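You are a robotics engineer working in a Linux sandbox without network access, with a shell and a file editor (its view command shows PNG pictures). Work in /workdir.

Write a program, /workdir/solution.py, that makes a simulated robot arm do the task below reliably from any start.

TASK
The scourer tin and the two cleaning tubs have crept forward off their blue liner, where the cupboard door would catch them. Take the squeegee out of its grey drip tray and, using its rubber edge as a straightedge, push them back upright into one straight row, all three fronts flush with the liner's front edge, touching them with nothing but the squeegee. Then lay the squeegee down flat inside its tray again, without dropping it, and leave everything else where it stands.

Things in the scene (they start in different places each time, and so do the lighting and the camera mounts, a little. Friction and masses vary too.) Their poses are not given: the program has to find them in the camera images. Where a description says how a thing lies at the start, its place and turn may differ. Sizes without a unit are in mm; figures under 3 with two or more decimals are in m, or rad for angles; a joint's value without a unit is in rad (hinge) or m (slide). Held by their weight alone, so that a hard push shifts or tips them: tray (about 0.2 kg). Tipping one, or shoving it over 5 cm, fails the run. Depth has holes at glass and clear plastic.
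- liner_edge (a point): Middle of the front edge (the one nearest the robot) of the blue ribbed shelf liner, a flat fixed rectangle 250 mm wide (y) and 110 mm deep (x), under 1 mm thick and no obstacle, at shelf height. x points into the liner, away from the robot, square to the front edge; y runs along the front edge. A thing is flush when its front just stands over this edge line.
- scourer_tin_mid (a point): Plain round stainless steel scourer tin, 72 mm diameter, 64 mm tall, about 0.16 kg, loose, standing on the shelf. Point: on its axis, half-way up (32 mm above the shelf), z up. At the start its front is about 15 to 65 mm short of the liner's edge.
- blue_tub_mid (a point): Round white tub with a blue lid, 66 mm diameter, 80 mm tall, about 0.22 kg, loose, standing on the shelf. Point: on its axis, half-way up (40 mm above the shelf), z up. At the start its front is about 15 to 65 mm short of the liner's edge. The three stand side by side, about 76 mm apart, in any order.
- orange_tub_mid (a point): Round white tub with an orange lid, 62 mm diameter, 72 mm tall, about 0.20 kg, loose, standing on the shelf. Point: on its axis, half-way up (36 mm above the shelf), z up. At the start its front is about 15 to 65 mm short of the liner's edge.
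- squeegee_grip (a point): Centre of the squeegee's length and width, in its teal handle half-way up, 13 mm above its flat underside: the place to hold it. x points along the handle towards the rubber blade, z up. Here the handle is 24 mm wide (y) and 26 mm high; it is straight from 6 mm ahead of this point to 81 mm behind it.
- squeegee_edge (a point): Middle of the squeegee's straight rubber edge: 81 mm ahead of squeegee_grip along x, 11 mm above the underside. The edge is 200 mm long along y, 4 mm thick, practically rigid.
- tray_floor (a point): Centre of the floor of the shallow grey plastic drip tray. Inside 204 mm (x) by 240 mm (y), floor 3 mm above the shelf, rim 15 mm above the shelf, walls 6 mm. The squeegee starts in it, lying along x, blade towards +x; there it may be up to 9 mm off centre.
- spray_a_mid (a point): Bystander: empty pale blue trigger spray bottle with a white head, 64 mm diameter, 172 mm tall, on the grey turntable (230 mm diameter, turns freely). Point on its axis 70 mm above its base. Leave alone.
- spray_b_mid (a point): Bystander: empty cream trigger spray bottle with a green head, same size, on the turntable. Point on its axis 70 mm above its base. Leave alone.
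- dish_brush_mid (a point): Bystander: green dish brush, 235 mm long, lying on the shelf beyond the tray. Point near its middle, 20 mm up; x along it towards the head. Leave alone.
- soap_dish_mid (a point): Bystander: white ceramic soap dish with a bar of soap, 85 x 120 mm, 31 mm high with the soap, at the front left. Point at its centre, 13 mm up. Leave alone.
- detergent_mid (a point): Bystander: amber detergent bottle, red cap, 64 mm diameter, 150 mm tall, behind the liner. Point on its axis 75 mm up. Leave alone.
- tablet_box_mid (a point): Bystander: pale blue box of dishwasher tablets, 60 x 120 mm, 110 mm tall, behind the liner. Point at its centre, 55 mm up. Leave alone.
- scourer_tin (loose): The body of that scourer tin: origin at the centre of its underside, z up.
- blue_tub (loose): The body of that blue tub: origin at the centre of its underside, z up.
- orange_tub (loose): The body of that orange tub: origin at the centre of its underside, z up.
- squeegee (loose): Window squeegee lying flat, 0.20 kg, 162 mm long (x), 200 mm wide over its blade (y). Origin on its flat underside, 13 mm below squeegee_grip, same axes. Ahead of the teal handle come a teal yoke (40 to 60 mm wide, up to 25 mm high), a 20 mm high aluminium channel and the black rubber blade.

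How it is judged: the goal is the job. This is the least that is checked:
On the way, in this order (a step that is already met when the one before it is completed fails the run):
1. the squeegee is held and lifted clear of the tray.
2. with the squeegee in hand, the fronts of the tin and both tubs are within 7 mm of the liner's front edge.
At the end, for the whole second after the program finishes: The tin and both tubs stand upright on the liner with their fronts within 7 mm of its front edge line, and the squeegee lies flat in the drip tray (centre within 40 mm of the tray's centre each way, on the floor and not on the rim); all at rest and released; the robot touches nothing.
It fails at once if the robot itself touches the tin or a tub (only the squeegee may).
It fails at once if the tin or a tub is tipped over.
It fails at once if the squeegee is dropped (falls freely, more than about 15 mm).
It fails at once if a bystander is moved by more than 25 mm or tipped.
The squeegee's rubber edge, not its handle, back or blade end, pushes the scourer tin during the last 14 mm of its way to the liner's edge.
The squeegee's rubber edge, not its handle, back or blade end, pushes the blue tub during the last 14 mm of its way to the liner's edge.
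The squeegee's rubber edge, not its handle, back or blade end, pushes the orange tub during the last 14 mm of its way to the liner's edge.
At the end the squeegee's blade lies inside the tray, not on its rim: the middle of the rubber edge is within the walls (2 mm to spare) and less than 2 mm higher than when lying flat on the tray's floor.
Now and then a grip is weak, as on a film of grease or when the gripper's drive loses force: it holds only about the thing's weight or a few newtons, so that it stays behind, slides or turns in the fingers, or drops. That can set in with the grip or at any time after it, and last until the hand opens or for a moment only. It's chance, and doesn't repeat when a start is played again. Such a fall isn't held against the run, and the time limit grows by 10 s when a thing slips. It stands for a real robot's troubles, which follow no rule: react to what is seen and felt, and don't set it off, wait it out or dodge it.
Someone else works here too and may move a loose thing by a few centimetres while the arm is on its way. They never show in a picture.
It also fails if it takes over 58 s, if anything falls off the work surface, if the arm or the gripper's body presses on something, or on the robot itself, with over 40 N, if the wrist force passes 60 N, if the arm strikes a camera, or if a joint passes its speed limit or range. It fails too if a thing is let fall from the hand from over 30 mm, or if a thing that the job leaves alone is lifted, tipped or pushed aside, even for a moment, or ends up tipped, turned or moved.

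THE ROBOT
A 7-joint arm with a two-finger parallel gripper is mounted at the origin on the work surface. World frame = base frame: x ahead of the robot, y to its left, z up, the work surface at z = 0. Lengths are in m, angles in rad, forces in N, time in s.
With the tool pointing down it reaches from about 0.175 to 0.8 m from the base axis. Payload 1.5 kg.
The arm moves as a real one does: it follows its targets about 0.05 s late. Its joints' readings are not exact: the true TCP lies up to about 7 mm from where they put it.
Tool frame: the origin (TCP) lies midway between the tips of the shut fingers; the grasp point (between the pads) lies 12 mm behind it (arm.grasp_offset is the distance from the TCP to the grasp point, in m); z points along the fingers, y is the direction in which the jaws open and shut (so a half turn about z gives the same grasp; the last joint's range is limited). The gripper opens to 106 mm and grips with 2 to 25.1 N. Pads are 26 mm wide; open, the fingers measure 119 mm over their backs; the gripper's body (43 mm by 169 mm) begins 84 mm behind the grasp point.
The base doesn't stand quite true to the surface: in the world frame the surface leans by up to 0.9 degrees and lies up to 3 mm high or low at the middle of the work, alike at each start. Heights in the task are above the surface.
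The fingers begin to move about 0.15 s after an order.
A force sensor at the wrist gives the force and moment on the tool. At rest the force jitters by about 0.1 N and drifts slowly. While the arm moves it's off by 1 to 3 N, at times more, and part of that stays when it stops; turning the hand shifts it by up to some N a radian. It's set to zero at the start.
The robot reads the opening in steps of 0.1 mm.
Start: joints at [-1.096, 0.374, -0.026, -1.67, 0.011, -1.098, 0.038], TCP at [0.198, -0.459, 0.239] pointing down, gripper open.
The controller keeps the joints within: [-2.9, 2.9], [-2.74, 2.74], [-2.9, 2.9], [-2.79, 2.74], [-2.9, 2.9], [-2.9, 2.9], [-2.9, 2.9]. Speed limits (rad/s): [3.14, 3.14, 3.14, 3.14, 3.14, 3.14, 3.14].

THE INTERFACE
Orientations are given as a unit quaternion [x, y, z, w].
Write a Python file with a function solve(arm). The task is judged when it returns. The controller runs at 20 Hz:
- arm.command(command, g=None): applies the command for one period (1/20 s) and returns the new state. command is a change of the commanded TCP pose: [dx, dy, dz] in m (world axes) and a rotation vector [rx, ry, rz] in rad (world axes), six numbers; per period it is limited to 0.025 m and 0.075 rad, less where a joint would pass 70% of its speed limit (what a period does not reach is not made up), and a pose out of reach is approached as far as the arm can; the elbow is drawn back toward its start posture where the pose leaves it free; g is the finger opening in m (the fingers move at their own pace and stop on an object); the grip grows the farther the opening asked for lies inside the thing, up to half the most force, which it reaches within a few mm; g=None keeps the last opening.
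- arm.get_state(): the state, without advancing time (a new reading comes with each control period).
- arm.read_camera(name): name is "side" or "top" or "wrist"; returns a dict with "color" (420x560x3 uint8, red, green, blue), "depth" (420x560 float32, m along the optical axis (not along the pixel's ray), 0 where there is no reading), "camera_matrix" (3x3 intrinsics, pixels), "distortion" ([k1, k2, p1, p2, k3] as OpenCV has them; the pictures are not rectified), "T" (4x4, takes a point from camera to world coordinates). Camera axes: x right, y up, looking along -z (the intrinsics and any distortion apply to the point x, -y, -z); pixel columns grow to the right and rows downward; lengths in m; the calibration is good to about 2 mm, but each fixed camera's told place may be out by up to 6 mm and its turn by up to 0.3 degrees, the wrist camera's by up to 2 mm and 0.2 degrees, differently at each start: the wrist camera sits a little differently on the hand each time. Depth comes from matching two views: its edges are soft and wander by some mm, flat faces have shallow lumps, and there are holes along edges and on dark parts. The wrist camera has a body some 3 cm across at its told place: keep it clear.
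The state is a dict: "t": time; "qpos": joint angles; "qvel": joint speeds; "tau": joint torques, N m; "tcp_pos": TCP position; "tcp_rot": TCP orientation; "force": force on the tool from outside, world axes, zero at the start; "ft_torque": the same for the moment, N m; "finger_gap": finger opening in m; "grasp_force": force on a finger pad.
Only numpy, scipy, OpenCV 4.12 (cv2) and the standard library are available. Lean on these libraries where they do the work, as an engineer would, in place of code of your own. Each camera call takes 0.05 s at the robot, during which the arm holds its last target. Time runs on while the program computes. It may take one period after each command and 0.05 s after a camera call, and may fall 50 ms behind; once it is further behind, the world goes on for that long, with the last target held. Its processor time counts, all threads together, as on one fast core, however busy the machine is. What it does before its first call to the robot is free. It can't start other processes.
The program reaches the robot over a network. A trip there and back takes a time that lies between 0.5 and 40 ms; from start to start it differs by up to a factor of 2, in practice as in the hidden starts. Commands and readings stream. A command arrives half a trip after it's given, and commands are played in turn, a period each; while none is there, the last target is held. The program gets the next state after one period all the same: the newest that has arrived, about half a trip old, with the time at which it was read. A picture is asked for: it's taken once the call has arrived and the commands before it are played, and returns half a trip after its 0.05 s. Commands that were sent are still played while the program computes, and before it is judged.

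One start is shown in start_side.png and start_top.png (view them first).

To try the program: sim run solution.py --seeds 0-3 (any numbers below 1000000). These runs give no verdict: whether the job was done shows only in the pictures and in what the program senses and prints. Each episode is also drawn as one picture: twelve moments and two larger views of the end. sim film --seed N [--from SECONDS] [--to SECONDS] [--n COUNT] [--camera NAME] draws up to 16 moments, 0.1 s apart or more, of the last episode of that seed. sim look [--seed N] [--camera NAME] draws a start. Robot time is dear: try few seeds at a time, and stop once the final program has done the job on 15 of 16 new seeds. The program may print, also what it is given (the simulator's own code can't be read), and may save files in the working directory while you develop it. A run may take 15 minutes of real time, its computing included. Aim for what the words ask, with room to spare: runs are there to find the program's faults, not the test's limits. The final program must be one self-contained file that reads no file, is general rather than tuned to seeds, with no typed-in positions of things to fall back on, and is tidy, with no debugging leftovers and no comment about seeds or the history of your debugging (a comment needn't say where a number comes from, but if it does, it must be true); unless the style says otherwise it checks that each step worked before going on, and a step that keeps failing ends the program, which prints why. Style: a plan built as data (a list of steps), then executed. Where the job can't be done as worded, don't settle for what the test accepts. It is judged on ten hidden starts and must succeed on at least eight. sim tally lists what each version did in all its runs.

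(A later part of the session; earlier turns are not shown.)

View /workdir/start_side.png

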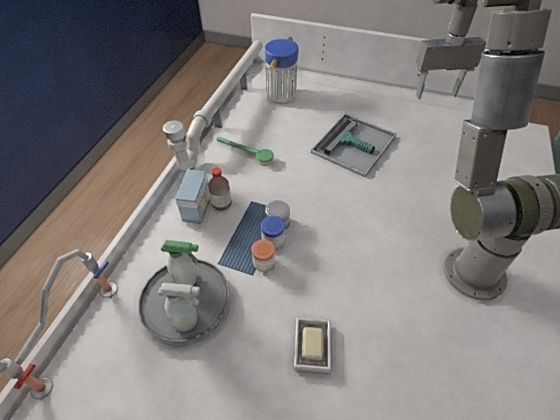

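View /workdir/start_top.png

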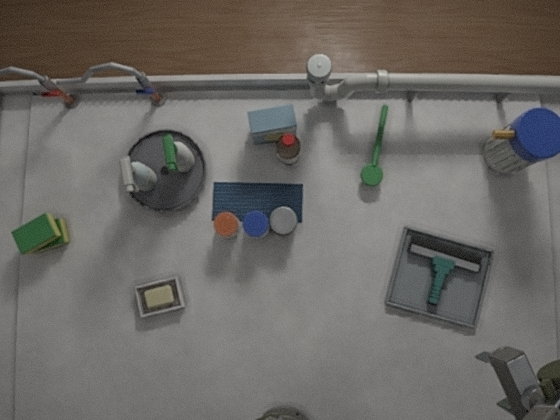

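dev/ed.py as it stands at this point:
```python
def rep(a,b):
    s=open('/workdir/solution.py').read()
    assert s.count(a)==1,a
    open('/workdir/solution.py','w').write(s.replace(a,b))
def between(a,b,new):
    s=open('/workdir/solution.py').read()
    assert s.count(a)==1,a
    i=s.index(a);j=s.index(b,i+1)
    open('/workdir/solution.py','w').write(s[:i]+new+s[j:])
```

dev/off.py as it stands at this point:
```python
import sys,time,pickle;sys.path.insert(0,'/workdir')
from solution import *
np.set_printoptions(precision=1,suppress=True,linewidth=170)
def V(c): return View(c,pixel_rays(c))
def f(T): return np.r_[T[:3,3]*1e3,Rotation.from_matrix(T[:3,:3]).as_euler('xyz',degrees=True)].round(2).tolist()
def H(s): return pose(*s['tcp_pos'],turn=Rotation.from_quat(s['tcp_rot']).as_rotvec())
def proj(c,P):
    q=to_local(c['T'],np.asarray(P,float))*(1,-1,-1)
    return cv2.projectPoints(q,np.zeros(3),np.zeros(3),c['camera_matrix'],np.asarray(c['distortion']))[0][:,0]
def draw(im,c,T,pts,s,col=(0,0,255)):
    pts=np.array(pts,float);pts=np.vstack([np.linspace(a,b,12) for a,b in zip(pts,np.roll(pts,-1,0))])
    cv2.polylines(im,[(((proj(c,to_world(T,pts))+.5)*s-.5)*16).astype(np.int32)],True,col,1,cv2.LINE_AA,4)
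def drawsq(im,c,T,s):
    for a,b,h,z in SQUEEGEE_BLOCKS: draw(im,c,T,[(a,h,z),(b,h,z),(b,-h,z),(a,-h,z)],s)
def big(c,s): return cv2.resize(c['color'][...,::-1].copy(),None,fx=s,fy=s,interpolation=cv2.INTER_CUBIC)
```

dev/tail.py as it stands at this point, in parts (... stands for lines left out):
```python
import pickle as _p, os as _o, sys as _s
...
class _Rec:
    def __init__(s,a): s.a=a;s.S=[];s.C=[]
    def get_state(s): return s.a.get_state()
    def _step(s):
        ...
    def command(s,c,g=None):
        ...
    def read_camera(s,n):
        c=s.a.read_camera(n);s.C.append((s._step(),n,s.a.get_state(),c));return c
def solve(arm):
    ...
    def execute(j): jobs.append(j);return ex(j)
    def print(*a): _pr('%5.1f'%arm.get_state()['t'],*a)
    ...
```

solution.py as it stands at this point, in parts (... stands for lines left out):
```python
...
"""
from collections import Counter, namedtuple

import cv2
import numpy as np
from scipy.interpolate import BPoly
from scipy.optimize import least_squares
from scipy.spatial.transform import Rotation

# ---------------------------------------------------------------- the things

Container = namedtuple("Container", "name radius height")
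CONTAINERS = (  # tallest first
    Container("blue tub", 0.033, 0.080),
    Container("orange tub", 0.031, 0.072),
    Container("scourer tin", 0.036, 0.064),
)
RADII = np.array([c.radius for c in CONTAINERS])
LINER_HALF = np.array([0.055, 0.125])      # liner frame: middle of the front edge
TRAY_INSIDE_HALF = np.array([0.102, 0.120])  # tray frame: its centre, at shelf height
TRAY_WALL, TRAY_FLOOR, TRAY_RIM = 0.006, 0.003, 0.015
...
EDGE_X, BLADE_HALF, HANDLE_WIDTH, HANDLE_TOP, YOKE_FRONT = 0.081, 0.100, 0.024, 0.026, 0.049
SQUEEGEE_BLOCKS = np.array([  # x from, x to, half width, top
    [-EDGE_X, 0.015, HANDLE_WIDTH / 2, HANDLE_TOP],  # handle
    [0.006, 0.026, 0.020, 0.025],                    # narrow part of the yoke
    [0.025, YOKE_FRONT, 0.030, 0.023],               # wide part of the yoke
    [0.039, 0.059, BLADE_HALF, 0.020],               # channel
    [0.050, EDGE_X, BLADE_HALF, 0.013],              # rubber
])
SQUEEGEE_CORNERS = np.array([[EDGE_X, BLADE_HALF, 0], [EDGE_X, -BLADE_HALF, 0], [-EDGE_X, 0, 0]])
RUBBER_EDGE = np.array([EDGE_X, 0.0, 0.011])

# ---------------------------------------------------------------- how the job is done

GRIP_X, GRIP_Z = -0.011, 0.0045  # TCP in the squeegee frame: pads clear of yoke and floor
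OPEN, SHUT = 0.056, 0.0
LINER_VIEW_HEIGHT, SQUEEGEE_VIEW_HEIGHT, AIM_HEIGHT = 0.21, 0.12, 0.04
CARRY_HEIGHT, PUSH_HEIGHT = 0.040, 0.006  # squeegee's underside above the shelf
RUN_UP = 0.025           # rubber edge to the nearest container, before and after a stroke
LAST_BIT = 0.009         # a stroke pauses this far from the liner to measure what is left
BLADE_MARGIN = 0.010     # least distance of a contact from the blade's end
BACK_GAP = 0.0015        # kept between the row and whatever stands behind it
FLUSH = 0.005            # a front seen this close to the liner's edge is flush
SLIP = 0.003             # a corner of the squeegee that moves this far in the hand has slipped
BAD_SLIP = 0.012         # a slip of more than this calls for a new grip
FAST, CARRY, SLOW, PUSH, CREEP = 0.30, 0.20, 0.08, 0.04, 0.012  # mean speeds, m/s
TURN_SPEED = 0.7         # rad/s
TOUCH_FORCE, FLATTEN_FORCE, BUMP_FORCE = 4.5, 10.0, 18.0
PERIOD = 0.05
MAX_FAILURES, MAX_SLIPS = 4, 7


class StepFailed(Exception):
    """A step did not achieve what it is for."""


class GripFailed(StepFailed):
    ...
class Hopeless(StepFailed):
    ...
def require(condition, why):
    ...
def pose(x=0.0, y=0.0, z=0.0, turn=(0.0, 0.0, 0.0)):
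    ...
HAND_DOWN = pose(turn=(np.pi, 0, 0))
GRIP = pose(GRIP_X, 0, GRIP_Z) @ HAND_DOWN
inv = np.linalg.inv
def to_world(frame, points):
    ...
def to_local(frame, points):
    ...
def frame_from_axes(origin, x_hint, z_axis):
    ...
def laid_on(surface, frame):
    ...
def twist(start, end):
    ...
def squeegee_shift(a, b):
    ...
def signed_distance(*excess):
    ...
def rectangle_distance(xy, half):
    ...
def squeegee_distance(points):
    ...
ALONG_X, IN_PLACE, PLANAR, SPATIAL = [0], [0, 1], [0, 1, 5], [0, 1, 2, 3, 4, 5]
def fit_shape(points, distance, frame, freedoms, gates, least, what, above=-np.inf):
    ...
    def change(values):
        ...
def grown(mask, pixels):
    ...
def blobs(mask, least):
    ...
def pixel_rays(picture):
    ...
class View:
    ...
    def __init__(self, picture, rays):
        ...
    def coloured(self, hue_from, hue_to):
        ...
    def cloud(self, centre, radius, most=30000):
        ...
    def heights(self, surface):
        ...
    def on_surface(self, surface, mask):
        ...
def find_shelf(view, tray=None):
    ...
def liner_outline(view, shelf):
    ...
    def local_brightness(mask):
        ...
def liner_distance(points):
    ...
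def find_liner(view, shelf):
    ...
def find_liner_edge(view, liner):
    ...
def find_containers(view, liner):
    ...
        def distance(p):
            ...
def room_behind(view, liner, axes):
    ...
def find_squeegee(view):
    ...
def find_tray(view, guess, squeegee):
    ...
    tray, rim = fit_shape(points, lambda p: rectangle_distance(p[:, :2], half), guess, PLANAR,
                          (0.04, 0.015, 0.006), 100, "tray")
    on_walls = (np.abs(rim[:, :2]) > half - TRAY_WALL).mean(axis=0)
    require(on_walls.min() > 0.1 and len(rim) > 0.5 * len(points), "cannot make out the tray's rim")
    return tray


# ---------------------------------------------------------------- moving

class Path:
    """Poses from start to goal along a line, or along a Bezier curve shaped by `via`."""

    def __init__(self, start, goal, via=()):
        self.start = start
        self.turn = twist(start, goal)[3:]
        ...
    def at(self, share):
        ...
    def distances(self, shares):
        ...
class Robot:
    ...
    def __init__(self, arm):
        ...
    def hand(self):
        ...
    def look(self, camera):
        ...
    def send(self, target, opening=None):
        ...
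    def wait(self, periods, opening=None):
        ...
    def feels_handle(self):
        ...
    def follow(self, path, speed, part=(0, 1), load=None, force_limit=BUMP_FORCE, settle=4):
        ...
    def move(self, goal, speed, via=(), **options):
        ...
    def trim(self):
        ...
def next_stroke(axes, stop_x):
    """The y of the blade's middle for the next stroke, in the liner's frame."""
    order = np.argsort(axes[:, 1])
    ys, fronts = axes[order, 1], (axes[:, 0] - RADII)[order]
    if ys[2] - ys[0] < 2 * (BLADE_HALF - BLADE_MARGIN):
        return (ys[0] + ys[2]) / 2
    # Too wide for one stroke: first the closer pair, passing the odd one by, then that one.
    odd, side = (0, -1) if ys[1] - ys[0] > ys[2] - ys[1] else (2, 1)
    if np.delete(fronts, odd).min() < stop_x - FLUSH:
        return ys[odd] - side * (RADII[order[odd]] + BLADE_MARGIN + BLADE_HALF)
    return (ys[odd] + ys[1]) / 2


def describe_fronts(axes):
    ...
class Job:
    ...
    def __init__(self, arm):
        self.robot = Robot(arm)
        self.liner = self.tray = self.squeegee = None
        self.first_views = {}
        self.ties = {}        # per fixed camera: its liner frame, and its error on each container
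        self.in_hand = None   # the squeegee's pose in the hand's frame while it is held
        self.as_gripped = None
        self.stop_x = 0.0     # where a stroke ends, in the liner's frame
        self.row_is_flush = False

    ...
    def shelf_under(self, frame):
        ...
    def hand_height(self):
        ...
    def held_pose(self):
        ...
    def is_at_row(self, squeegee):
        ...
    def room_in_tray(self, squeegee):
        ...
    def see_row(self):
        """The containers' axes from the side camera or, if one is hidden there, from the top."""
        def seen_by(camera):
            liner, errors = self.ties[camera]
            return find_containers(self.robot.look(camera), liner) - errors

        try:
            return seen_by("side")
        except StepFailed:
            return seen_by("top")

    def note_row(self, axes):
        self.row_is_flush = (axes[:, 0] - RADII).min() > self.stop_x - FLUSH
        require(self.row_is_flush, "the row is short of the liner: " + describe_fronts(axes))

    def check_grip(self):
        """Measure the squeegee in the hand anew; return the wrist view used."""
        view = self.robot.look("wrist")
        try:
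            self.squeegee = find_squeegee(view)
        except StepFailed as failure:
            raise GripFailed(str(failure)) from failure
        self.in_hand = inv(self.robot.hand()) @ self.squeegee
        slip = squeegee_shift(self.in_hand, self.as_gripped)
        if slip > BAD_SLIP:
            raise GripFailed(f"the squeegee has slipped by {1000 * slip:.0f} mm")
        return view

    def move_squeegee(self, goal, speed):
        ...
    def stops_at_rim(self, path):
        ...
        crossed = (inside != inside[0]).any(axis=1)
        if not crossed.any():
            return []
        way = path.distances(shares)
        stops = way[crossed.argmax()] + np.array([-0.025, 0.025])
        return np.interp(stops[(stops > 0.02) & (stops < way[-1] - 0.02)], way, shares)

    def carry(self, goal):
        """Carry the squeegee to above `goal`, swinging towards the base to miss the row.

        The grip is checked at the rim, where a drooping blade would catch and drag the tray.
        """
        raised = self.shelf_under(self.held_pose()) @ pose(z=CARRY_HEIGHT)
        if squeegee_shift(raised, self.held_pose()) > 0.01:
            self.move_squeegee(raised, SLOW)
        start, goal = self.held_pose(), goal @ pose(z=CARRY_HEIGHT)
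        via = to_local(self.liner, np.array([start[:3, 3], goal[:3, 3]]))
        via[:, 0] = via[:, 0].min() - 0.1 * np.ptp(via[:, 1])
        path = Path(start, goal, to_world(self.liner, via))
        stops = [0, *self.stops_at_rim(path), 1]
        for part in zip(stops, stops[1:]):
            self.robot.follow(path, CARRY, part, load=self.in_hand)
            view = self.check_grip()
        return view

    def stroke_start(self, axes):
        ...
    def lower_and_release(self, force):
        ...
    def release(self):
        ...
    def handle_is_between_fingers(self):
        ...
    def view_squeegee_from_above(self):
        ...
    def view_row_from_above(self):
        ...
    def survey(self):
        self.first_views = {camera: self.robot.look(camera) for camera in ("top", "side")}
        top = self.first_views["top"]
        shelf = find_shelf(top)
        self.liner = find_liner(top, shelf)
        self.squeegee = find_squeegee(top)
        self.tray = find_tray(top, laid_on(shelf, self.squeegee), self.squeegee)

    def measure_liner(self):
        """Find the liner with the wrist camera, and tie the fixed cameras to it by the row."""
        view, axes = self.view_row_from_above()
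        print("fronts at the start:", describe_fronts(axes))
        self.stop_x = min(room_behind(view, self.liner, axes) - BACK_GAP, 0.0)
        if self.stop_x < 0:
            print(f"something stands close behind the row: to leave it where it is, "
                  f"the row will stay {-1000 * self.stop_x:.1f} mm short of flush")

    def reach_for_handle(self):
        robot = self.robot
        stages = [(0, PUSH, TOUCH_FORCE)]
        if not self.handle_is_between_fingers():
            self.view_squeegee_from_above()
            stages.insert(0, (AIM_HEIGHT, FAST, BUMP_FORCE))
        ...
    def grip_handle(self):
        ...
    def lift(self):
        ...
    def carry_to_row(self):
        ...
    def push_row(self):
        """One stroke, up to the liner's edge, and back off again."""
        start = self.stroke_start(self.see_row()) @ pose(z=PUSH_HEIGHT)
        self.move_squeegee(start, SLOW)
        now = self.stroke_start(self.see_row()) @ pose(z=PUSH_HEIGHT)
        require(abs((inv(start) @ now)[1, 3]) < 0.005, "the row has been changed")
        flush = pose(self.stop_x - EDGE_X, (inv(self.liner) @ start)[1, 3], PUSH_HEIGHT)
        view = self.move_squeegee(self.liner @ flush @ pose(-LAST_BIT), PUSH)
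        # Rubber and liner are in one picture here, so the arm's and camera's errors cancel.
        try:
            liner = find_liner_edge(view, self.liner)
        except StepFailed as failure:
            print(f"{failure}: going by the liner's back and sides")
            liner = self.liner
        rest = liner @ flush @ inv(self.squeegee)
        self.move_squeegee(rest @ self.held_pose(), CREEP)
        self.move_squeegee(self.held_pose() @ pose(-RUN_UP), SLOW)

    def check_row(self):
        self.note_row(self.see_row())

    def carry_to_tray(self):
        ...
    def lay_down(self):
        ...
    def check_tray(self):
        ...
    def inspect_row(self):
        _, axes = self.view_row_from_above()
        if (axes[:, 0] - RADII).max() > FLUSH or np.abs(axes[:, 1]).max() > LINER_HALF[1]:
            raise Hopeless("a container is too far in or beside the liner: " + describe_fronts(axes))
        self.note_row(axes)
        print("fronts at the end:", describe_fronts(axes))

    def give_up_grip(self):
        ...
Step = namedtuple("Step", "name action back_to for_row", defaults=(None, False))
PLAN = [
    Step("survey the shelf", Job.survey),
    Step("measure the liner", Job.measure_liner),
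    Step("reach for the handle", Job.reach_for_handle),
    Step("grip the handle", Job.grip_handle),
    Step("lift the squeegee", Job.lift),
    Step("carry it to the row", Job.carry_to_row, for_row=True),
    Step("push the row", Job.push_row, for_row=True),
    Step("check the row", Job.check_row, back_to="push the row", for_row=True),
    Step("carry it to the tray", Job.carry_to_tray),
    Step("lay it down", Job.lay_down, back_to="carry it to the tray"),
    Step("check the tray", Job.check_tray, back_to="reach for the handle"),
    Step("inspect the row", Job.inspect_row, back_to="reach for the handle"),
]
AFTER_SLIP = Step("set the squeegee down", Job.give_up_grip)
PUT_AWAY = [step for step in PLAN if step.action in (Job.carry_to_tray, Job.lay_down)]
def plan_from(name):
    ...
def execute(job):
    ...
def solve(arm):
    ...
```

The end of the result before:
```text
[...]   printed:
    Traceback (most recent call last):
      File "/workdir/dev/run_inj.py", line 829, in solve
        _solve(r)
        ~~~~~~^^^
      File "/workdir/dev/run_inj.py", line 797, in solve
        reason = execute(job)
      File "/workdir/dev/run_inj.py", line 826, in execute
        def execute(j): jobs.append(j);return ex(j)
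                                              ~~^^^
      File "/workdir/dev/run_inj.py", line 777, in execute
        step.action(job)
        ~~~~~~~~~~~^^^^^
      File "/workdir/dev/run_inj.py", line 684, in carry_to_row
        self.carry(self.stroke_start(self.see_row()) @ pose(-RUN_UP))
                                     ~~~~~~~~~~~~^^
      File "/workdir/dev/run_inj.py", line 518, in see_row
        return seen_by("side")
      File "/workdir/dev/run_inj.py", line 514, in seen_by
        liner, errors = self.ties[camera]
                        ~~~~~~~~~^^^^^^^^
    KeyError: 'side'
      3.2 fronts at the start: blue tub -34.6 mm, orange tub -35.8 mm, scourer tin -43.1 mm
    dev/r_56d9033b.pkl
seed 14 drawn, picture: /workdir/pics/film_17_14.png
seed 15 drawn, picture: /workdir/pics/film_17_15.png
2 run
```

```bash
cd /workdir/dev; rm r_fe7ac0da.pkl r_56d9033b.pkl; python3 - <<'E'
from ed import *
rep('''mm short of flush")
''','''mm short of flush")
        for camera, first_view in self.first_views.items():
            liner = laid_on(find_shelf(first_view), self.liner)
            errors = find_containers(first_view, liner) - axes
            typical = np.median(errors, axis=0)
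            errors[np.linalg.norm(errors - typical, axis=1) > 0.007] = typical  # moved meanwhile
            self.ties[camera] = liner, errors
''')
between("    def note_row","    def check_grip",'''    def note_row(self, axes, tolerance):
        self.row_is_flush = (axes[:, 0] - RADII).min() > self.stop_x - tolerance
        require(self.row_is_flush, "the row is short of the liner: " + describe_fronts(axes))

''')
rep("self.note_row(self.see_row())","self.note_row(self.see_row(), FLUSH_FROM_AFAR)")
rep("self.note_row(axes)","self.note_row(axes, FLUSH)")
rep(".min() < stop_x - FLUSH",".min() < stop_x - FLUSH_FROM_AFAR")
rep("\nSLIP = 0.003","\nFLUSH_FROM_AFAR = 0.007  # the same for the fixed cameras, which see less sharply\nSLIP = 0.003")
rep('''        self.move_squeegee(self.held_pose() @ pose(-RUN_UP), SLOW)
''','''        short = -(inv(liner @ flush) @ self.squeegee)[0, 3]
        self.move_squeegee(self.held_pose() @ pose(-RUN_UP), SLOW)
        require(short < 0.0025, f"the stroke has ended {1000 * short:.1f} mm short")
''')
E
cd ..; (cat solution.py dev/tail.py dev/inj.py; echo "_FAULTS=[('carry it to the row',.07,4),('push the row',.065,4),('carry it to the tray',.30,4)]") > dev/run_inj.py; sim run dev/run_inj.py --seeds 14
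```

```text
seed 14: stopped at 48.44 s: the program stopped with an error, or used up its computing time (48.44 s, 0.42 s of it while the program computed)
  peaks (forces smoothed over 0.04 s; joint_speed as a share of its limit): {'wrist_N': 8.86, 'joint_speed': 0.33}
  printed:
    Traceback (most recent call last):
      File "/workdir/dev/run_inj.py", line 840, in solve
        n='dev/r_%08x.pkl'%int.from_bytes(_o.urandom(4));_p.dump((r.S,r.C),open(n,'wb'));_pr(n)
                                                         ~~~~~~~^^^^^^^^^^^^^^^^^^^^^^^^
    OSError: [Errno 27] File too large
      3.3 fronts at the start: blue tub -34.2 mm, orange tub -29.5 mm, scourer tin -43.1 mm
      9.2 lift the squeegee: the squeegee has slipped by 18 mm
     14.7 making up for a slip of 9 mm
     16.4 INJECT carry it to the row
     16.7 carry it to the row: the squeegee has slipped by 22 mm
     26.4 INJECT push the row
     26.6 push the row: the squeegee has left the fingers
     36.8 INJECT carry it to the tray
     37.0 carry it to the tray: the squeegee has left the fingers
     45.8 the squeegee lies in the tray, 18 mm from the nearest wall
     48.4 fronts at the end: blue tub +0.6 mm, orange tub +0.8 mm, scourer tin +0.3 mm
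     48.4 done
seed 14 drawn, picture: /workdir/pics/film_18_14.png
1 run
```

```bash
cd /workdir; sim film --seed 14 --from 8.6 --to 23.6 --n 16 --camera wrist; ls -la dev/*.pkl | sort -k5 -n | tail -2
```

View /workdir/pics/film_18_14.png

```text
picture: /workdir/pics/part_1_14.png
-rw-r--r-- 1 agent agent 56481529 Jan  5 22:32 dev/r_520c9a6c.pkl
-rw-r--r-- 1 agent agent 67108864 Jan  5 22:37 dev/r_294d7939.pkl
```

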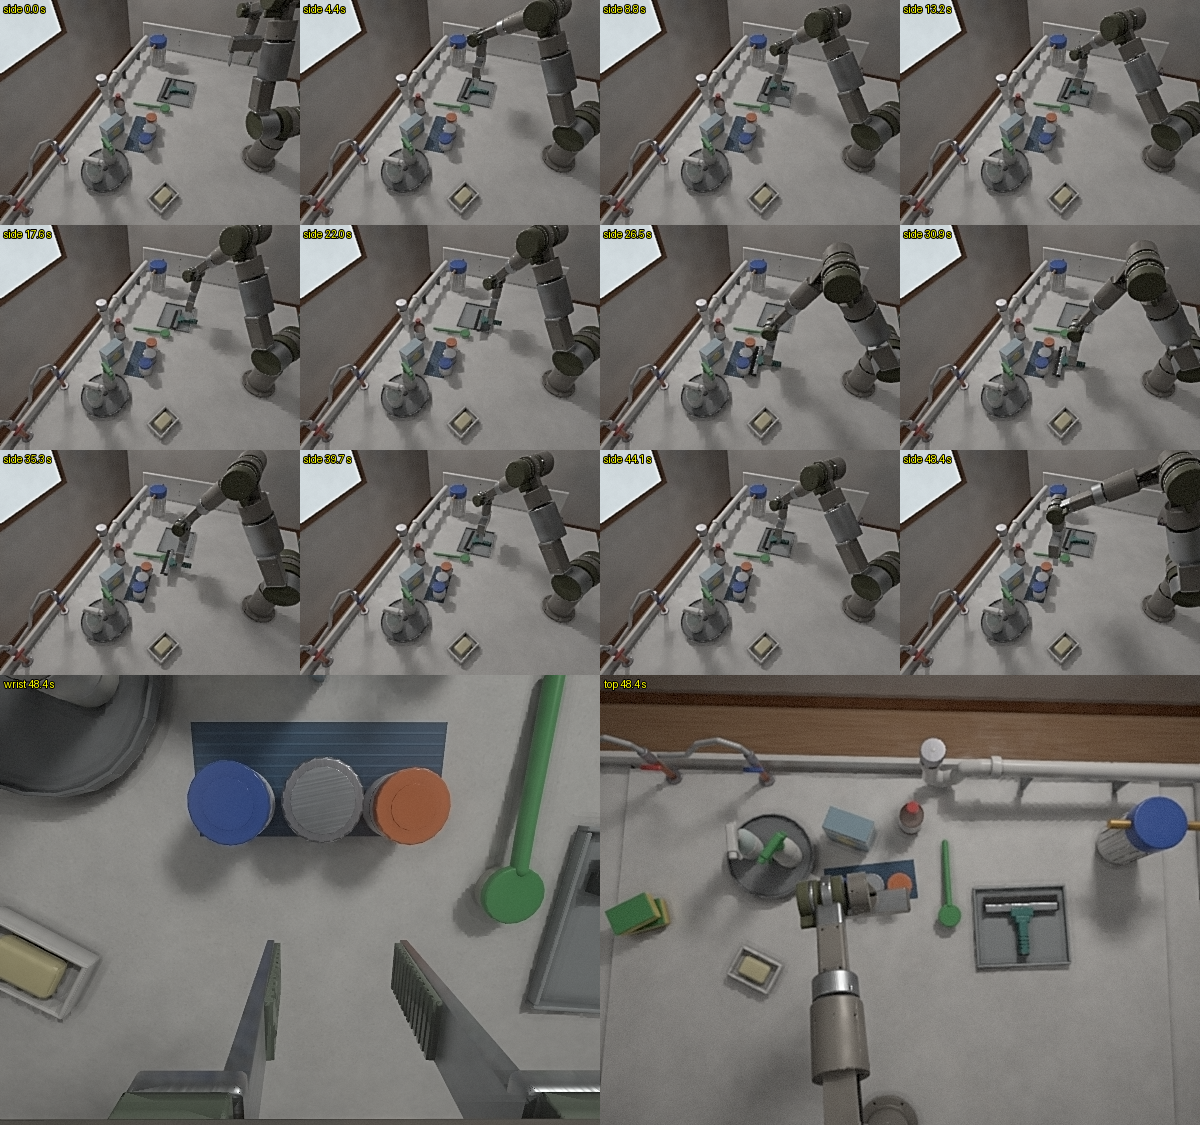

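```bash
cd /workdir/dev; rm -f r_294d7939.pkl; grep -n "def clear_path\|bystanders" ../solution.py; python3 - <<'E'
from ed import *
rep('''# ---------------------------------------------------------------- moving
''','''def find_bystanders(view, liner, squeegee):
    """Points, 1 cm apart, on all that stands higher than the tray, bar the row and squeegee."""
    points = view.points[view.valid]
    points = to_local(liner, points[np.hypot(points[:, 0], points[:, 1]) > BASE_RADIUS])
    points = points[(points[:, 2] > TRAY_RIM + 0.005) & (points[:, 2] < 0.18)]
    points = points[squeegee_distance(to_local(inv(liner) @ squeegee, points)) > 0.015]
    gaps = np.linalg.norm(points[:, None, :2] - find_containers(view, liner), axis=2) - RADII
    cells, counts = np.unique(np.round(points[gaps.min(axis=1) > 0.015] * (1, 1, 0), 2),
                              axis=0, return_counts=True)
    return to_world(liner, cells[counts > 3])


# ---------------------------------------------------------------- moving
''')
rep("PERIOD = 0.05\n","PERIOD = 0.05\nBASE_RADIUS = 0.175      # what is seen nearer to the base axis is the robot itself\n")
rep("RUN_UP = 0.025 ","BERTH = 0.045            # wanted between the carried squeegee and anything that stands\nRUN_UP = 0.025 ")
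rep("from scipy.spatial.transform","from scipy.spatial import KDTree\nfrom scipy.spatial.transform")
rep("        self.liner = self.tray = self.squeegee = None\n","        self.liner = self.tray = self.squeegee = self.bystanders = None\n        self.axes = None      # of the containers, as last seen\n")
rep("""laid_on(shelf, self.squeegee), self.squeegee)
""","""laid_on(shelf, self.squeegee), self.squeegee)
        self.bystanders = find_bystanders(top, self.liner, self.squeegee)
""")
rep('''            return seen_by("side")
        except StepFailed:
            return seen_by("top")
''','''            self.axes = seen_by("side")
        except StepFailed:
            self.axes = seen_by("top")
        return self.axes
''')
rep('''    def carry(self, goal):
        """Carry the squeegee to above `goal`, swinging towards the base to miss the row.
''','''    def clear_path(self, start, goal):
        """A path that swings towards the base as far as needed to pass the things that stand."""
        angles = np.linspace(0, 2 * np.pi, 16)
        ring = np.c_[np.cos(angles), np.sin(angles), np.zeros_like(angles)]
        row = np.vstack([(*axis, 0) + radius * ring for axis, radius in zip(self.axes, RADII)])
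        things = KDTree(np.vstack([self.bystanders, to_world(self.liner, row)])[:, :2])
        outline = np.vstack([np.linspace(*SQUEEGEE_CORNERS[:2], 15),
                             np.linspace(RUBBER_EDGE, SQUEEGEE_CORNERS[2], 9)])

        def swung(swing):
            via = to_local(self.liner, np.array([start[:3, 3], goal[:3, 3]]))
            via[:, 0] = via[:, 0].min() - swing
            return Path(start, goal, to_world(self.liner, via))

        def crowding(swing):
            path = swung(swing)
            swept = np.array([to_world(path.at(s), outline) for s in np.linspace(0, 1, 25)])
            gaps = things.query(swept[..., :2])[0].min(axis=1)
            return np.sum(np.maximum(1 - gaps / BERTH, 0) ** 2) + swing

        return swung(min(np.arange(0, 0.161, 0.02), key=crowding))

    def carry(self, goal):
        """Carry the squeegee to above `goal`.
''')
between("        start, goal = self.held_pose(), goal @","        stops = [0,","        path = self.clear_path(self.held_pose(), goal @ pose(z=CARRY_HEIGHT))\n")
t=open('tail.py').read().replace("s.a.get_state(),c));","s.a.get_state(),c));s.C[8:-28]=[];");open('tail.py','w').write(t)
E
cat > t7.py <<'E'
from off import *
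import glob,os
ims=[]
for fn in sys.argv[1:] or sorted(glob.glob('r_*.pkl'),key=os.path.getmtime)[-12:]:
    S,C=pickle.load(open(fn,'rb'));c=C[0][3];v=V(c);sh=find_shelf(v)
    j=Job.__new__(Job);j.liner=find_liner(v,sh);q=find_squeegee(v);j.axes=find_containers(v,j.liner);j.stop_x=0
    t0=time.process_time();j.bystanders=find_bystanders(v,j.liner,q);t1=time.process_time()
    p=j.clear_path(q,j.stroke_start(j.axes)@pose(-RUN_UP));t2=time.process_time()
    h=v.heights(sh);g=v.coloured(100,140)&(v.points[...,1]<0)&(v.points[...,0]>.4)&v.valid
    print(fn,'brush h',np.percentile(h[g],95).round(3),round(t1-t0,2),round(t2-t1,2),'min r',round(min(np.hypot(*p.at(s)[:2,3]) for s in np.linspace(0,1,20)),3))
    im=big(c,1)
    for u in proj(c,j.bystanders): cv2.circle(im,tuple(u.astype(int).tolist()),1,(0,255,255),-1)
    for s in np.linspace(0,1,9): draw(im,c,p.at(s),SQUEEGEE_CORNERS,1)
    ims.append(im[60:,60:])
while len(ims)%4: ims.append(ims[0]*0)
cv2.imwrite('../m.png',np.vstack([np.hstack(ims[i:i+4]) for i in range(0,len(ims),4)]))
E
python3 t7.py
```

View /workdir/m.png

```text
r_3d24c55d.pkl brush h 0.036 0.11 0.03 min r 0.392
r_70c9dea1.pkl brush h 0.034 0.12 0.02 min r 0.484
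r_4c4f2bcf.pkl brush h 0.035 0.12 0.03 min r 0.433
r_c678ef6a.pkl brush h 0.036 0.12 0.02 min r 0.428
r_ea9376a4.pkl brush h 0.035 0.1 0.03 min r 0.427
r_520c9a6c.pkl brush h 0.035 0.1 0.03 min r 0.38
r_30870923.pkl brush h 0.035 0.1 0.03 min r 0.406
r_89ac6ef7.pkl brush h 0.034 0.11 0.02 min r 0.484
r_95c27447.pkl brush h 0.037 0.1 0.03 min r 0.491
r_a3af8ead.pkl brush h 0.036 0.09 0.03 min r 0.449
r_7c4b088b.pkl brush h 0.036 0.11 0.02 min r 0.36
r_922cb9a5.pkl brush h 0.035 0.11 0.02 min r 0.428
```

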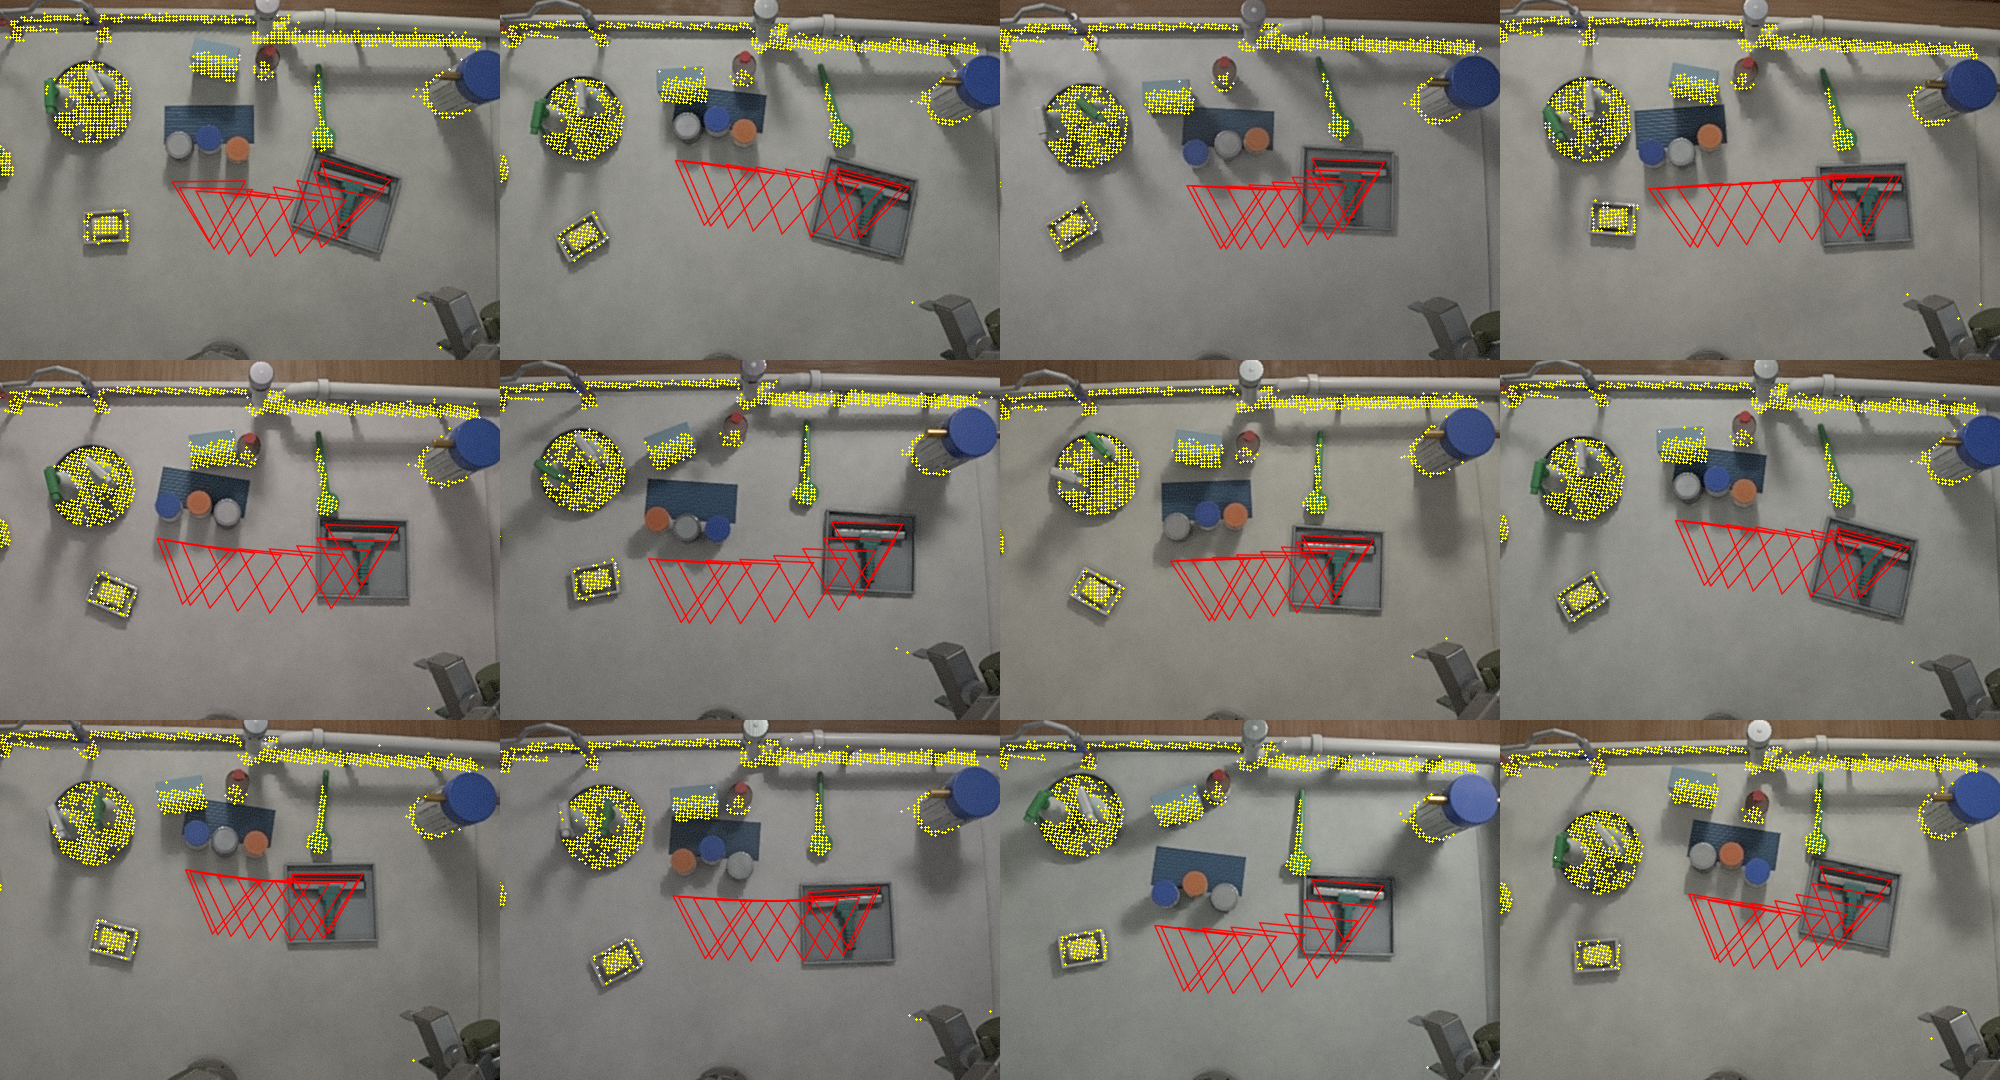

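```bash
cd /workdir; sed -i 's/CARRY_HEIGHT, PUSH_HEIGHT = 0.040/CARRY_HEIGHT, PUSH_HEIGHT = 0.045/' solution.py; cat solution.py dev/tail.py > dev/run.py; sim run dev/run.py --seeds 14; (cat solution.py dev/tail.py dev/inj.py; echo "_FAULTS=[('carry it to the row',.17,6)]; BLADE_MARGIN=.028") > dev/run_inj.py; sim run dev/run_inj.py --seeds 15
```

```bash
cd /workdir; sed -n '/^# -* moving/,$p' solution.py; awk 'length>100{print FILENAME": "FNR}' solution.py
```

```text
seed 14: ran (29.53 s, 0.72 s of it while the program computed)
  peaks (forces smoothed over 0.04 s; joint_speed as a share of its limit): {'wrist_N': 8.86, 'joint_speed': 0.34}
  printed:
      3.4 fronts at the start: blue tub -33.9 mm, orange tub -29.8 mm, scourer tin -43.3 mm
     25.5 the squeegee lies in the tray, 20 mm from the nearest wall
     28.2 fronts at the end: blue tub +0.7 mm, orange tub +0.9 mm, scourer tin +0.2 mm
     28.2 done
    dev/r_5078fe53.pkl
seed 14 drawn, picture: /workdir/pics/film_19_14.png
1 run
seed 15: ran (39.13 s, 0.78 s of it while the program computed)
  peaks (forces smoothed over 0.04 s; joint_speed as a share of its limit): {'wrist_N': 8.59, 'joint_speed': 0.39}
  printed:
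      3.2 fronts at the start: blue tub -34.6 mm, orange tub -35.9 mm, scourer tin -43.3 mm
     10.6 INJECT carry it to the row
     10.8 carry it to the row: the squeegee has left the fingers
     22.4 check the row: the row is short of the liner: blue tub -33.9 mm, orange tub +2.0 mm, scourer tin -0.1 mm
     35.1 the squeegee lies in the tray, 20 mm from the nearest wall
     37.7 fronts at the end: blue tub +0.9 mm, orange tub +1.0 mm, scourer tin +1.0 mm
     37.7 done
    dev/r_50944dd7.pkl
seed 15 drawn, picture: /workdir/pics/film_20_15.png
1 run
```

```text
# ---------------------------------------------------------------- moving

class Path:
    """Poses from start to goal along a line, or along a Bezier curve shaped by `via`."""

    def __init__(self, start, goal, via=()):
        self.start = start
        self.turn = twist(start, goal)[3:]
        self.curve = BPoly(np.array([start[:3, 3], *via, goal[:3, 3]])[:, None], [0, 1])

    def at(self, share):
        result = pose(turn=share * self.turn) @ self.start
        result[:3, 3] = self.curve(share)
        return result

    def distances(self, shares):
        """The way travelled from the first of the shares to each of them."""
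        return np.r_[0, np.linalg.norm(np.diff(self.curve(shares), axis=0), axis=1).cumsum()]


class Robot:
    """Smooth, force-guarded moves of the hand, and the cameras."""

    def __init__(self, arm):
        self.arm = arm
        self.state = arm.get_state()
        self.target = self.hand()
        self.rays = {}

    def hand(self):
        turn = Rotation.from_quat(self.state["tcp_rot"]).as_rotvec()
        return pose(*self.state["tcp_pos"], turn=turn)

    def look(self, camera):
        picture = self.arm.read_camera(camera)
        self.state = self.arm.get_state()
        if camera not in self.rays:
            self.rays[camera] = pixel_rays(picture)
        return View(picture, self.rays[camera])

    def send(self, target, opening=None):
        self.state = self.arm.command(twist(self.target, target), opening)
        self.target = target

    def wait(self, periods, opening=None):
        for _ in range(periods):
            self.send(self.target, opening)

    def feels_handle(self):
        return (abs(self.state["finger_gap"] - HANDLE_WIDTH) < 0.004
                and self.state["grasp_force"] > 0.5)

    def follow(self, path, speed, part=(0, 1), load=None, force_limit=BUMP_FORCE, settle=4):
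        """Take the hand, or the `load` (a pose in the hand's frame), along part of a path."""
        first, last = part
        length = path.distances(np.linspace(first, last, 20))[-1]
        angle = np.linalg.norm(path.turn) * (last - first)
        seconds = max(length / speed, angle / TURN_SPEED, 2 * np.sqrt(length), 0.2)
        phases = np.linspace(0, np.pi, int(seconds / PERIOD) + 2)[1:]
        # The load may have been measured anew since the last move: blend over to its new pose.
        to_hand = Path(inv(path.at(first)) @ self.target, pose() if load is None else inv(load))
        rest_force = np.array(self.state["force"])
        for share in (1 - np.cos(phases)) / 2:
            self.send(path.at(first + share * (last - first)) @ to_hand.at(share))
            if load is not None and not self.feels_handle():
                raise GripFailed("the squeegee has left the fingers")
            if np.linalg.norm(self.state["force"] - rest_force) > force_limit:
                self.send(self.hand())
                self.wait(4)
                raise StepFailed("met an unexpected force")
        self.wait(settle)

    def move(self, goal, speed, via=(), **options):
        self.follow(Path(self.target, goal, via), speed, **options)

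    def trim(self):
        """In free space, make up for whatever part of the commands the arm has lost."""
        for _ in range(4):
            error = twist(self.hand(), self.target)
            if np.linalg.norm(error[:3]) < 0.0015 and np.linalg.norm(error[3:]) < 0.005:
                return
            self.state = self.arm.command(error)
            self.wait(5)
        require(np.linalg.norm(error[:3]) < 0.004, "the hand does not reach its target")


# ---------------------------------------------------------------- the steps

def next_stroke(axes, stop_x):
    """The y of the blade's middle for the next stroke, in the liner's frame."""
    order = np.argsort(axes[:, 1])
    ys, fronts = axes[order, 1], (axes[:, 0] - RADII)[order]
    if ys[2] - ys[0] < 2 * (BLADE_HALF - BLADE_MARGIN):
        return (ys[0] + ys[2]) / 2
    # Too wide for one stroke: first the closer pair, passing the odd one by, then that one.
    odd, side = (0, -1) if ys[1] - ys[0] > ys[2] - ys[1] else (2, 1)
    if np.delete(fronts, odd).min() < stop_x - FLUSH_FROM_AFAR:
        return ys[odd] - side * (RADII[order[odd]] + BLADE_MARGIN + BLADE_HALF)
    return (ys[odd] + ys[1]) / 2


def describe_fronts(axes):
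    return ", ".join(f"{c.name} {1000 * (x - c.radius):+.1f} mm"
                     for c, x in zip(CONTAINERS, axes[:, 0]))


class Job:
    """What is known of the scene, and the steps.  A step raises StepFailed unless it worked."""

    def __init__(self, arm):
        self.robot = Robot(arm)
        self.liner = self.tray = self.squeegee = self.bystanders = None
        self.axes = None      # of the containers, as last seen
        self.first_views = {}
        self.ties = {}        # per fixed camera: its liner frame, and its error on each container
        self.in_hand = None   # the squeegee's pose in the hand's frame while it is held
        self.as_gripped = None
        self.stop_x = 0.0     # where a stroke ends, in the liner's frame
        self.row_is_flush = False

    # -- helpers

    def shelf_under(self, frame):
        """The frame laid on the shelf, as measured at the tray or the liner, whichever is nearer."""
        surface = min((self.tray, self.liner), key=lambda s: np.linalg.norm(twist(s, frame)[:3]))
        return laid_on(surface, frame)

    def hand_height(self):
        return twist(self.shelf_under(self.robot.target), self.robot.target)[2]

    def held_pose(self):
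        return self.robot.target @ self.in_hand

    def is_at_row(self, squeegee):
        x, y, _ = to_local(self.liner, to_world(squeegee, RUBBER_EDGE))
        return x > -0.13 and abs(y) < LINER_HALF[1]

    def room_in_tray(self, squeegee):
        corners = to_local(self.tray, to_world(squeegee, SQUEEGEE_CORNERS))
        return -rectangle_distance(corners[:, :2], TRAY_INSIDE_HALF).max()

    def see_row(self):
        """The containers' axes from the side camera or, if one is hidden there, from the top."""
        def seen_by(camera):
            liner, errors = self.ties[camera]
            return find_containers(self.robot.look(camera), liner) - errors

        try:
            self.axes = seen_by("side")
        except StepFailed:
            self.axes = seen_by("top")
        return self.axes

    def note_row(self, axes, tolerance):
        self.row_is_flush = (axes[:, 0] - RADII).min() > self.stop_x - tolerance
        require(self.row_is_flush, "the row is short of the liner: " + describe_fronts(axes))

    def check_grip(self):
        """Measure the squeegee in the hand anew; return the wrist view used."""
        view = self.robot.look("wrist")
        try:
            self.squeegee = find_squeegee(view)
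        except StepFailed as failure:
            raise GripFailed(str(failure)) from failure
        self.in_hand = inv(self.robot.hand()) @ self.squeegee
        slip = squeegee_shift(self.in_hand, self.as_gripped)
        if slip > BAD_SLIP:
            raise GripFailed(f"the squeegee has slipped by {1000 * slip:.0f} mm")
        return view

    def move_squeegee(self, goal, speed):
        """Take the squeegee to `goal`, making up for a small slip; return the view there."""
        for _ in range(2):
            before = self.in_hand
            self.robot.follow(Path(self.held_pose(), goal), speed, load=before)
            view = self.check_grip()
            slip = squeegee_shift(before, self.in_hand)
            if slip < SLIP:
                return view
            print(f"making up for a slip of {1000 * slip:.0f} mm")
        raise GripFailed("the squeegee goes on slipping")

    def stops_at_rim(self, path):
        """Shares of the path just before and after the blade first crosses the tray's rim."""
        shares = np.linspace(0, 1, 80)
        ends = np.array([to_world(path.at(s), SQUEEGEE_CORNERS[:2]) for s in shares])
        inside = (np.abs(to_local(self.tray, ends)[..., :2]) < TRAY_INSIDE_HALF).all(axis=2)
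        crossed = (inside != inside[0]).any(axis=1)
        if not crossed.any():
            return []
        way = path.distances(shares)
        stops = way[crossed.argmax()] + np.array([-0.025, 0.025])
        return np.interp(stops[(stops > 0.02) & (stops < way[-1] - 0.02)], way, shares)

    def clear_path(self, start, goal):
        """A path that swings towards the base as far as needed to pass the things that stand."""
        angles = np.linspace(0, 2 * np.pi, 16)
        ring = np.c_[np.cos(angles), np.sin(angles), np.zeros_like(angles)]
        row = np.vstack([(*axis, 0) + radius * ring for axis, radius in zip(self.axes, RADII)])
        things = KDTree(np.vstack([self.bystanders, to_world(self.liner, row)])[:, :2])
        outline = np.vstack([np.linspace(*SQUEEGEE_CORNERS[:2], 15),
                             np.linspace(RUBBER_EDGE, SQUEEGEE_CORNERS[2], 9)])

        def swung(swing):
            via = to_local(self.liner, np.array([start[:3, 3], goal[:3, 3]]))
            via[:, 0] = via[:, 0].min() - swing
            return Path(start, goal, to_world(self.liner, via))

        def crowding(swing):
            path = swung(swing)
            swept = np.array([to_world(path.at(s), outline) for s in np.linspace(0, 1, 25)])
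            gaps = things.query(swept[..., :2])[0].min(axis=1)
            return np.sum(np.maximum(1 - gaps / BERTH, 0) ** 2) + swing

        return swung(min(np.arange(0, 0.161, 0.02), key=crowding))

    def carry(self, goal):
        """Carry the squeegee to above `goal`.

        The grip is checked at the rim, where a drooping blade would catch and drag the tray.
        """
        raised = self.shelf_under(self.held_pose()) @ pose(z=CARRY_HEIGHT)
        if squeegee_shift(raised, self.held_pose()) > 0.01:
            self.move_squeegee(raised, SLOW)
        path = self.clear_path(self.held_pose(), goal @ pose(z=CARRY_HEIGHT))
        stops = [0, *self.stops_at_rim(path), 1]
        for part in zip(stops, stops[1:]):
            self.robot.follow(path, CARRY, part, load=self.in_hand)
            view = self.check_grip()
        return view

    def stroke_start(self, axes):
        nearest = (axes[:, 0] - RADII).min()
        return self.liner @ pose(nearest - RUN_UP - EDGE_X, next_stroke(axes, self.stop_x))

    def lower_and_release(self, force):
        """Lower the hand until the squeegee (or a fingertip) is felt to rest, then open it."""
        robot = self.robot
        step = pose(z=-CREEP * PERIOD)
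        rest_force = robot.state["force"][2]
        while robot.state["force"][2] - rest_force < force and robot.state["grasp_force"] > 0.5:
            require(self.hand_height() > -0.008, "felt nothing to lay the squeegee on")
            robot.send(step @ robot.target)
        robot.send(inv(step @ step) @ robot.target)  # the arm is that far behind its target
        self.release()

    def release(self):
        self.robot.wait(9, OPEN)
        require(self.robot.state["finger_gap"] > OPEN - 0.015, "the fingers do not open")
        self.in_hand = None

    def handle_is_between_fingers(self):
        if self.hand_height() > HANDLE_TOP:
            return False
        try:
            self.squeegee = find_squeegee(self.robot.look("wrist"))
        except StepFailed:
            return False
        offset = twist(self.robot.hand(), self.squeegee @ GRIP)
        return np.linalg.norm(offset[:3]) < 0.02 and np.linalg.norm(offset[3:]) < 0.2

    def view_squeegee_from_above(self):
        robot = self.robot
        if self.hand_height() < AIM_HEIGHT:
            robot.move(pose(z=AIM_HEIGHT - self.hand_height()) @ robot.target, FAST, settle=0)
        robot.wait(1, OPEN)
        robot.move(self.shelf_under(self.squeegee) @ pose(z=SQUEEGEE_VIEW_HEIGHT) @ GRIP, FAST)
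        robot.trim()
        view = robot.look("wrist")
        try:
            self.squeegee = find_squeegee(view)
        except StepFailed:
            self.squeegee = find_squeegee(robot.look("side"))  # where to look next time
            raise
        if self.room_in_tray(self.squeegee) > -0.05:
            shelf = find_shelf(view, self.tray)
            self.tray = find_tray(view, laid_on(shelf, self.tray), self.squeegee)

    def view_row_from_above(self):
        robot = self.robot
        goal = self.liner @ pose(-0.04, 0, LINER_VIEW_HEIGHT) @ HAND_DOWN
        robot.move(goal, FAST, via=[(*robot.target[:2, 3], goal[2, 3])])
        robot.trim()
        view = robot.look("wrist")
        self.liner = find_liner(view, find_shelf(view))
        return view, find_containers(view, self.liner)

    # -- steps

    def survey(self):
        self.first_views = {camera: self.robot.look(camera) for camera in ("top", "side")}
        top = self.first_views["top"]
        shelf = find_shelf(top)
        self.liner = find_liner(top, shelf)
        self.squeegee = find_squeegee(top)
        self.tray = find_tray(top, laid_on(shelf, self.squeegee), self.squeegee)
        self.bystanders = find_bystanders(top, self.liner, self.squeegee)

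    def measure_liner(self):
        """Find the liner with the wrist camera, and tie the fixed cameras to it by the row."""
        view, axes = self.view_row_from_above()
        print("fronts at the start:", describe_fronts(axes))
        self.stop_x = min(room_behind(view, self.liner, axes) - BACK_GAP, 0.0)
        if self.stop_x < 0:
            print(f"something stands close behind the row: to leave it where it is, "
                  f"the row will stay {-1000 * self.stop_x:.1f} mm short of flush")
        for camera, first_view in self.first_views.items():
            liner = laid_on(find_shelf(first_view), self.liner)
            errors = find_containers(first_view, liner) - axes
            typical = np.median(errors, axis=0)
            errors[np.linalg.norm(errors - typical, axis=1) > 0.007] = typical  # moved meanwhile
            self.ties[camera] = liner, errors

    def reach_for_handle(self):
        robot = self.robot
        stages = [(0, PUSH, TOUCH_FORCE)]
        if not self.handle_is_between_fingers():
            self.view_squeegee_from_above()
            stages.insert(0, (AIM_HEIGHT, FAST, BUMP_FORCE))
        for height, speed, force_limit in stages:
            require(self.squeegee[2, 2] > 0.9 and self.squeegee[0, 0] > -0.3,
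                    "the squeegee lies so that it cannot be taken")
            aim = self.squeegee
            robot.move(aim @ pose(z=height) @ GRIP, speed, force_limit=force_limit)
            self.squeegee = find_squeegee(robot.look("wrist"))
            require(squeegee_shift(aim, self.squeegee) < 0.006, "the squeegee has been moved")

    def grip_handle(self):
        robot = self.robot
        robot.wait(10, SHUT)
        self.in_hand = self.as_gripped = inv(robot.hand()) @ self.squeegee
        if not robot.feels_handle():
            raise GripFailed("the fingers have not shut on the handle")
        self.squeegee = find_squeegee(robot.look("wrist"))
        self.in_hand = self.as_gripped = inv(robot.hand()) @ self.squeegee

    def lift(self):
        back = 0.012 if self.is_at_row(self.squeegee) else 0.0
        self.move_squeegee(self.shelf_under(self.squeegee) @ pose(-back, 0, CARRY_HEIGHT), SLOW)

    def carry_to_row(self):
        self.carry(self.stroke_start(self.see_row()) @ pose(-RUN_UP))

    def push_row(self):
        """One stroke, up to the liner's edge, and back off again."""
        start = self.stroke_start(self.see_row()) @ pose(z=PUSH_HEIGHT)
        self.move_squeegee(start, SLOW)
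        now = self.stroke_start(self.see_row()) @ pose(z=PUSH_HEIGHT)
        require(abs((inv(start) @ now)[1, 3]) < 0.005, "the row has been changed")
        flush = pose(self.stop_x - EDGE_X, (inv(self.liner) @ start)[1, 3], PUSH_HEIGHT)
        view = self.move_squeegee(self.liner @ flush @ pose(-LAST_BIT), PUSH)
        # Rubber and liner are in one picture here, so the arm's and camera's errors cancel.
        try:
            liner = find_liner_edge(view, self.liner)
        except StepFailed as failure:
            print(f"{failure}: going by the liner's back and sides")
            liner = self.liner
        rest = liner @ flush @ inv(self.squeegee)
        self.move_squeegee(rest @ self.held_pose(), CREEP)
        short = -(inv(liner @ flush) @ self.squeegee)[0, 3]
        self.move_squeegee(self.held_pose() @ pose(-RUN_UP), SLOW)
        require(short < 0.0025, f"the stroke has ended {1000 * short:.1f} mm short")

    def check_row(self):
        self.note_row(self.see_row(), FLUSH_FROM_AFAR)

    def carry_to_tray(self):
        view = self.carry(self.tray)
        self.tray = find_tray(view, self.tray, self.squeegee)
        require(self.room_in_tray(self.squeegee) > 0.01, "the squeegee is not over the tray")

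    def lay_down(self):
        self.move_squeegee(self.tray @ pose(z=TRAY_FLOOR + 0.005), SLOW)
        self.lower_and_release(TOUCH_FORCE)

    def check_tray(self):
        self.view_squeegee_from_above()
        room = self.room_in_tray(self.squeegee)
        heights = to_local(self.tray, to_world(self.squeegee, SQUEEGEE_CORNERS))[:, 2]
        require(room > 0.003 and heights.max() < TRAY_FLOOR + 0.004,
                "the squeegee does not lie flat inside the tray")
        print(f"the squeegee lies in the tray, {1000 * room:.0f} mm from the nearest wall")

    def inspect_row(self):
        _, axes = self.view_row_from_above()
        if (axes[:, 0] - RADII).max() > FLUSH or np.abs(axes[:, 1]).max() > LINER_HALF[1]:
            raise Hopeless("a container is too far in or beside the liner: " + describe_fronts(axes))
        self.note_row(axes, FLUSH)
        print("fronts at the end:", describe_fronts(axes))

    def give_up_grip(self):
        """After a slip: set the squeegee down where it is, so that it can be taken afresh."""
        robot = self.robot
        robot.wait(2)
        self.squeegee = robot.target @ inv(GRIP)
        if robot.feels_handle() and self.is_at_row(self.squeegee):
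            robot.move(pose(*(-0.012 * self.liner[:3, 0])) @ robot.target, PUSH, settle=2)
        self.lower_and_release(FLATTEN_FORCE)


# ---------------------------------------------------------------- the plan

# `back_to` names the step to go on from when this one fails (default: itself).
# A step `for_row` is skipped once the row is flush.
Step = namedtuple("Step", "name action back_to for_row", defaults=(None, False))

PLAN = [
    Step("survey the shelf", Job.survey),
    Step("measure the liner", Job.measure_liner),
    Step("reach for the handle", Job.reach_for_handle),
    Step("grip the handle", Job.grip_handle),
    Step("lift the squeegee", Job.lift),
    Step("carry it to the row", Job.carry_to_row, for_row=True),
    Step("push the row", Job.push_row, for_row=True),
    Step("check the row", Job.check_row, back_to="push the row", for_row=True),
    Step("carry it to the tray", Job.carry_to_tray),
    Step("lay it down", Job.lay_down, back_to="carry it to the tray"),
    Step("check the tray", Job.check_tray, back_to="reach for the handle"),
    Step("inspect the row", Job.inspect_row, back_to="reach for the handle"),
]
AFTER_SLIP = Step("set the squeegee down", Job.give_up_grip)
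PUT_AWAY = [step for step in PLAN if step.action in (Job.carry_to_tray, Job.lay_down)]


def plan_from(name):
    return PLAN[[step.name for step in PLAN].index(name):]


def execute(job):
    """Work through the plan; return None, or the reason for giving up."""
    todo, failures, slips = list(PLAN), Counter(), 0
    while todo:
        step = todo.pop(0)
        if step.for_row and job.row_is_flush:
            continue
        try:
            step.action(job)
        except Hopeless as failure:
            return str(failure)
        except GripFailed as failure:
            print(f"{step.name}: {failure}")
            slips += 1
            if slips >= MAX_SLIPS:
                return f"the grip keeps failing: {failure}"
            todo = [AFTER_SLIP] + plan_from("reach for the handle")
        except StepFailed as failure:
            print(f"{step.name}: {failure}")
            failures[step.name] += 1
            if failures[step.name] >= MAX_FAILURES:
                return f"'{step.name}' keeps failing: {failure}"
            todo = plan_from(step.back_to) if step.back_to else [step] + todo
    return None


def solve(arm):
    job = Job(arm)
    reason = execute(job)
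    if reason is None:
        print("done")
        return
    print("giving up:", reason)
    if job.in_hand is not None:
        try:
            for step in PUT_AWAY:
                step.action(job)
        except StepFailed as failure:
            print("could not put the squeegee away:", failure)
solution.py: 281
solution.py: 510
solution.py: 773
```

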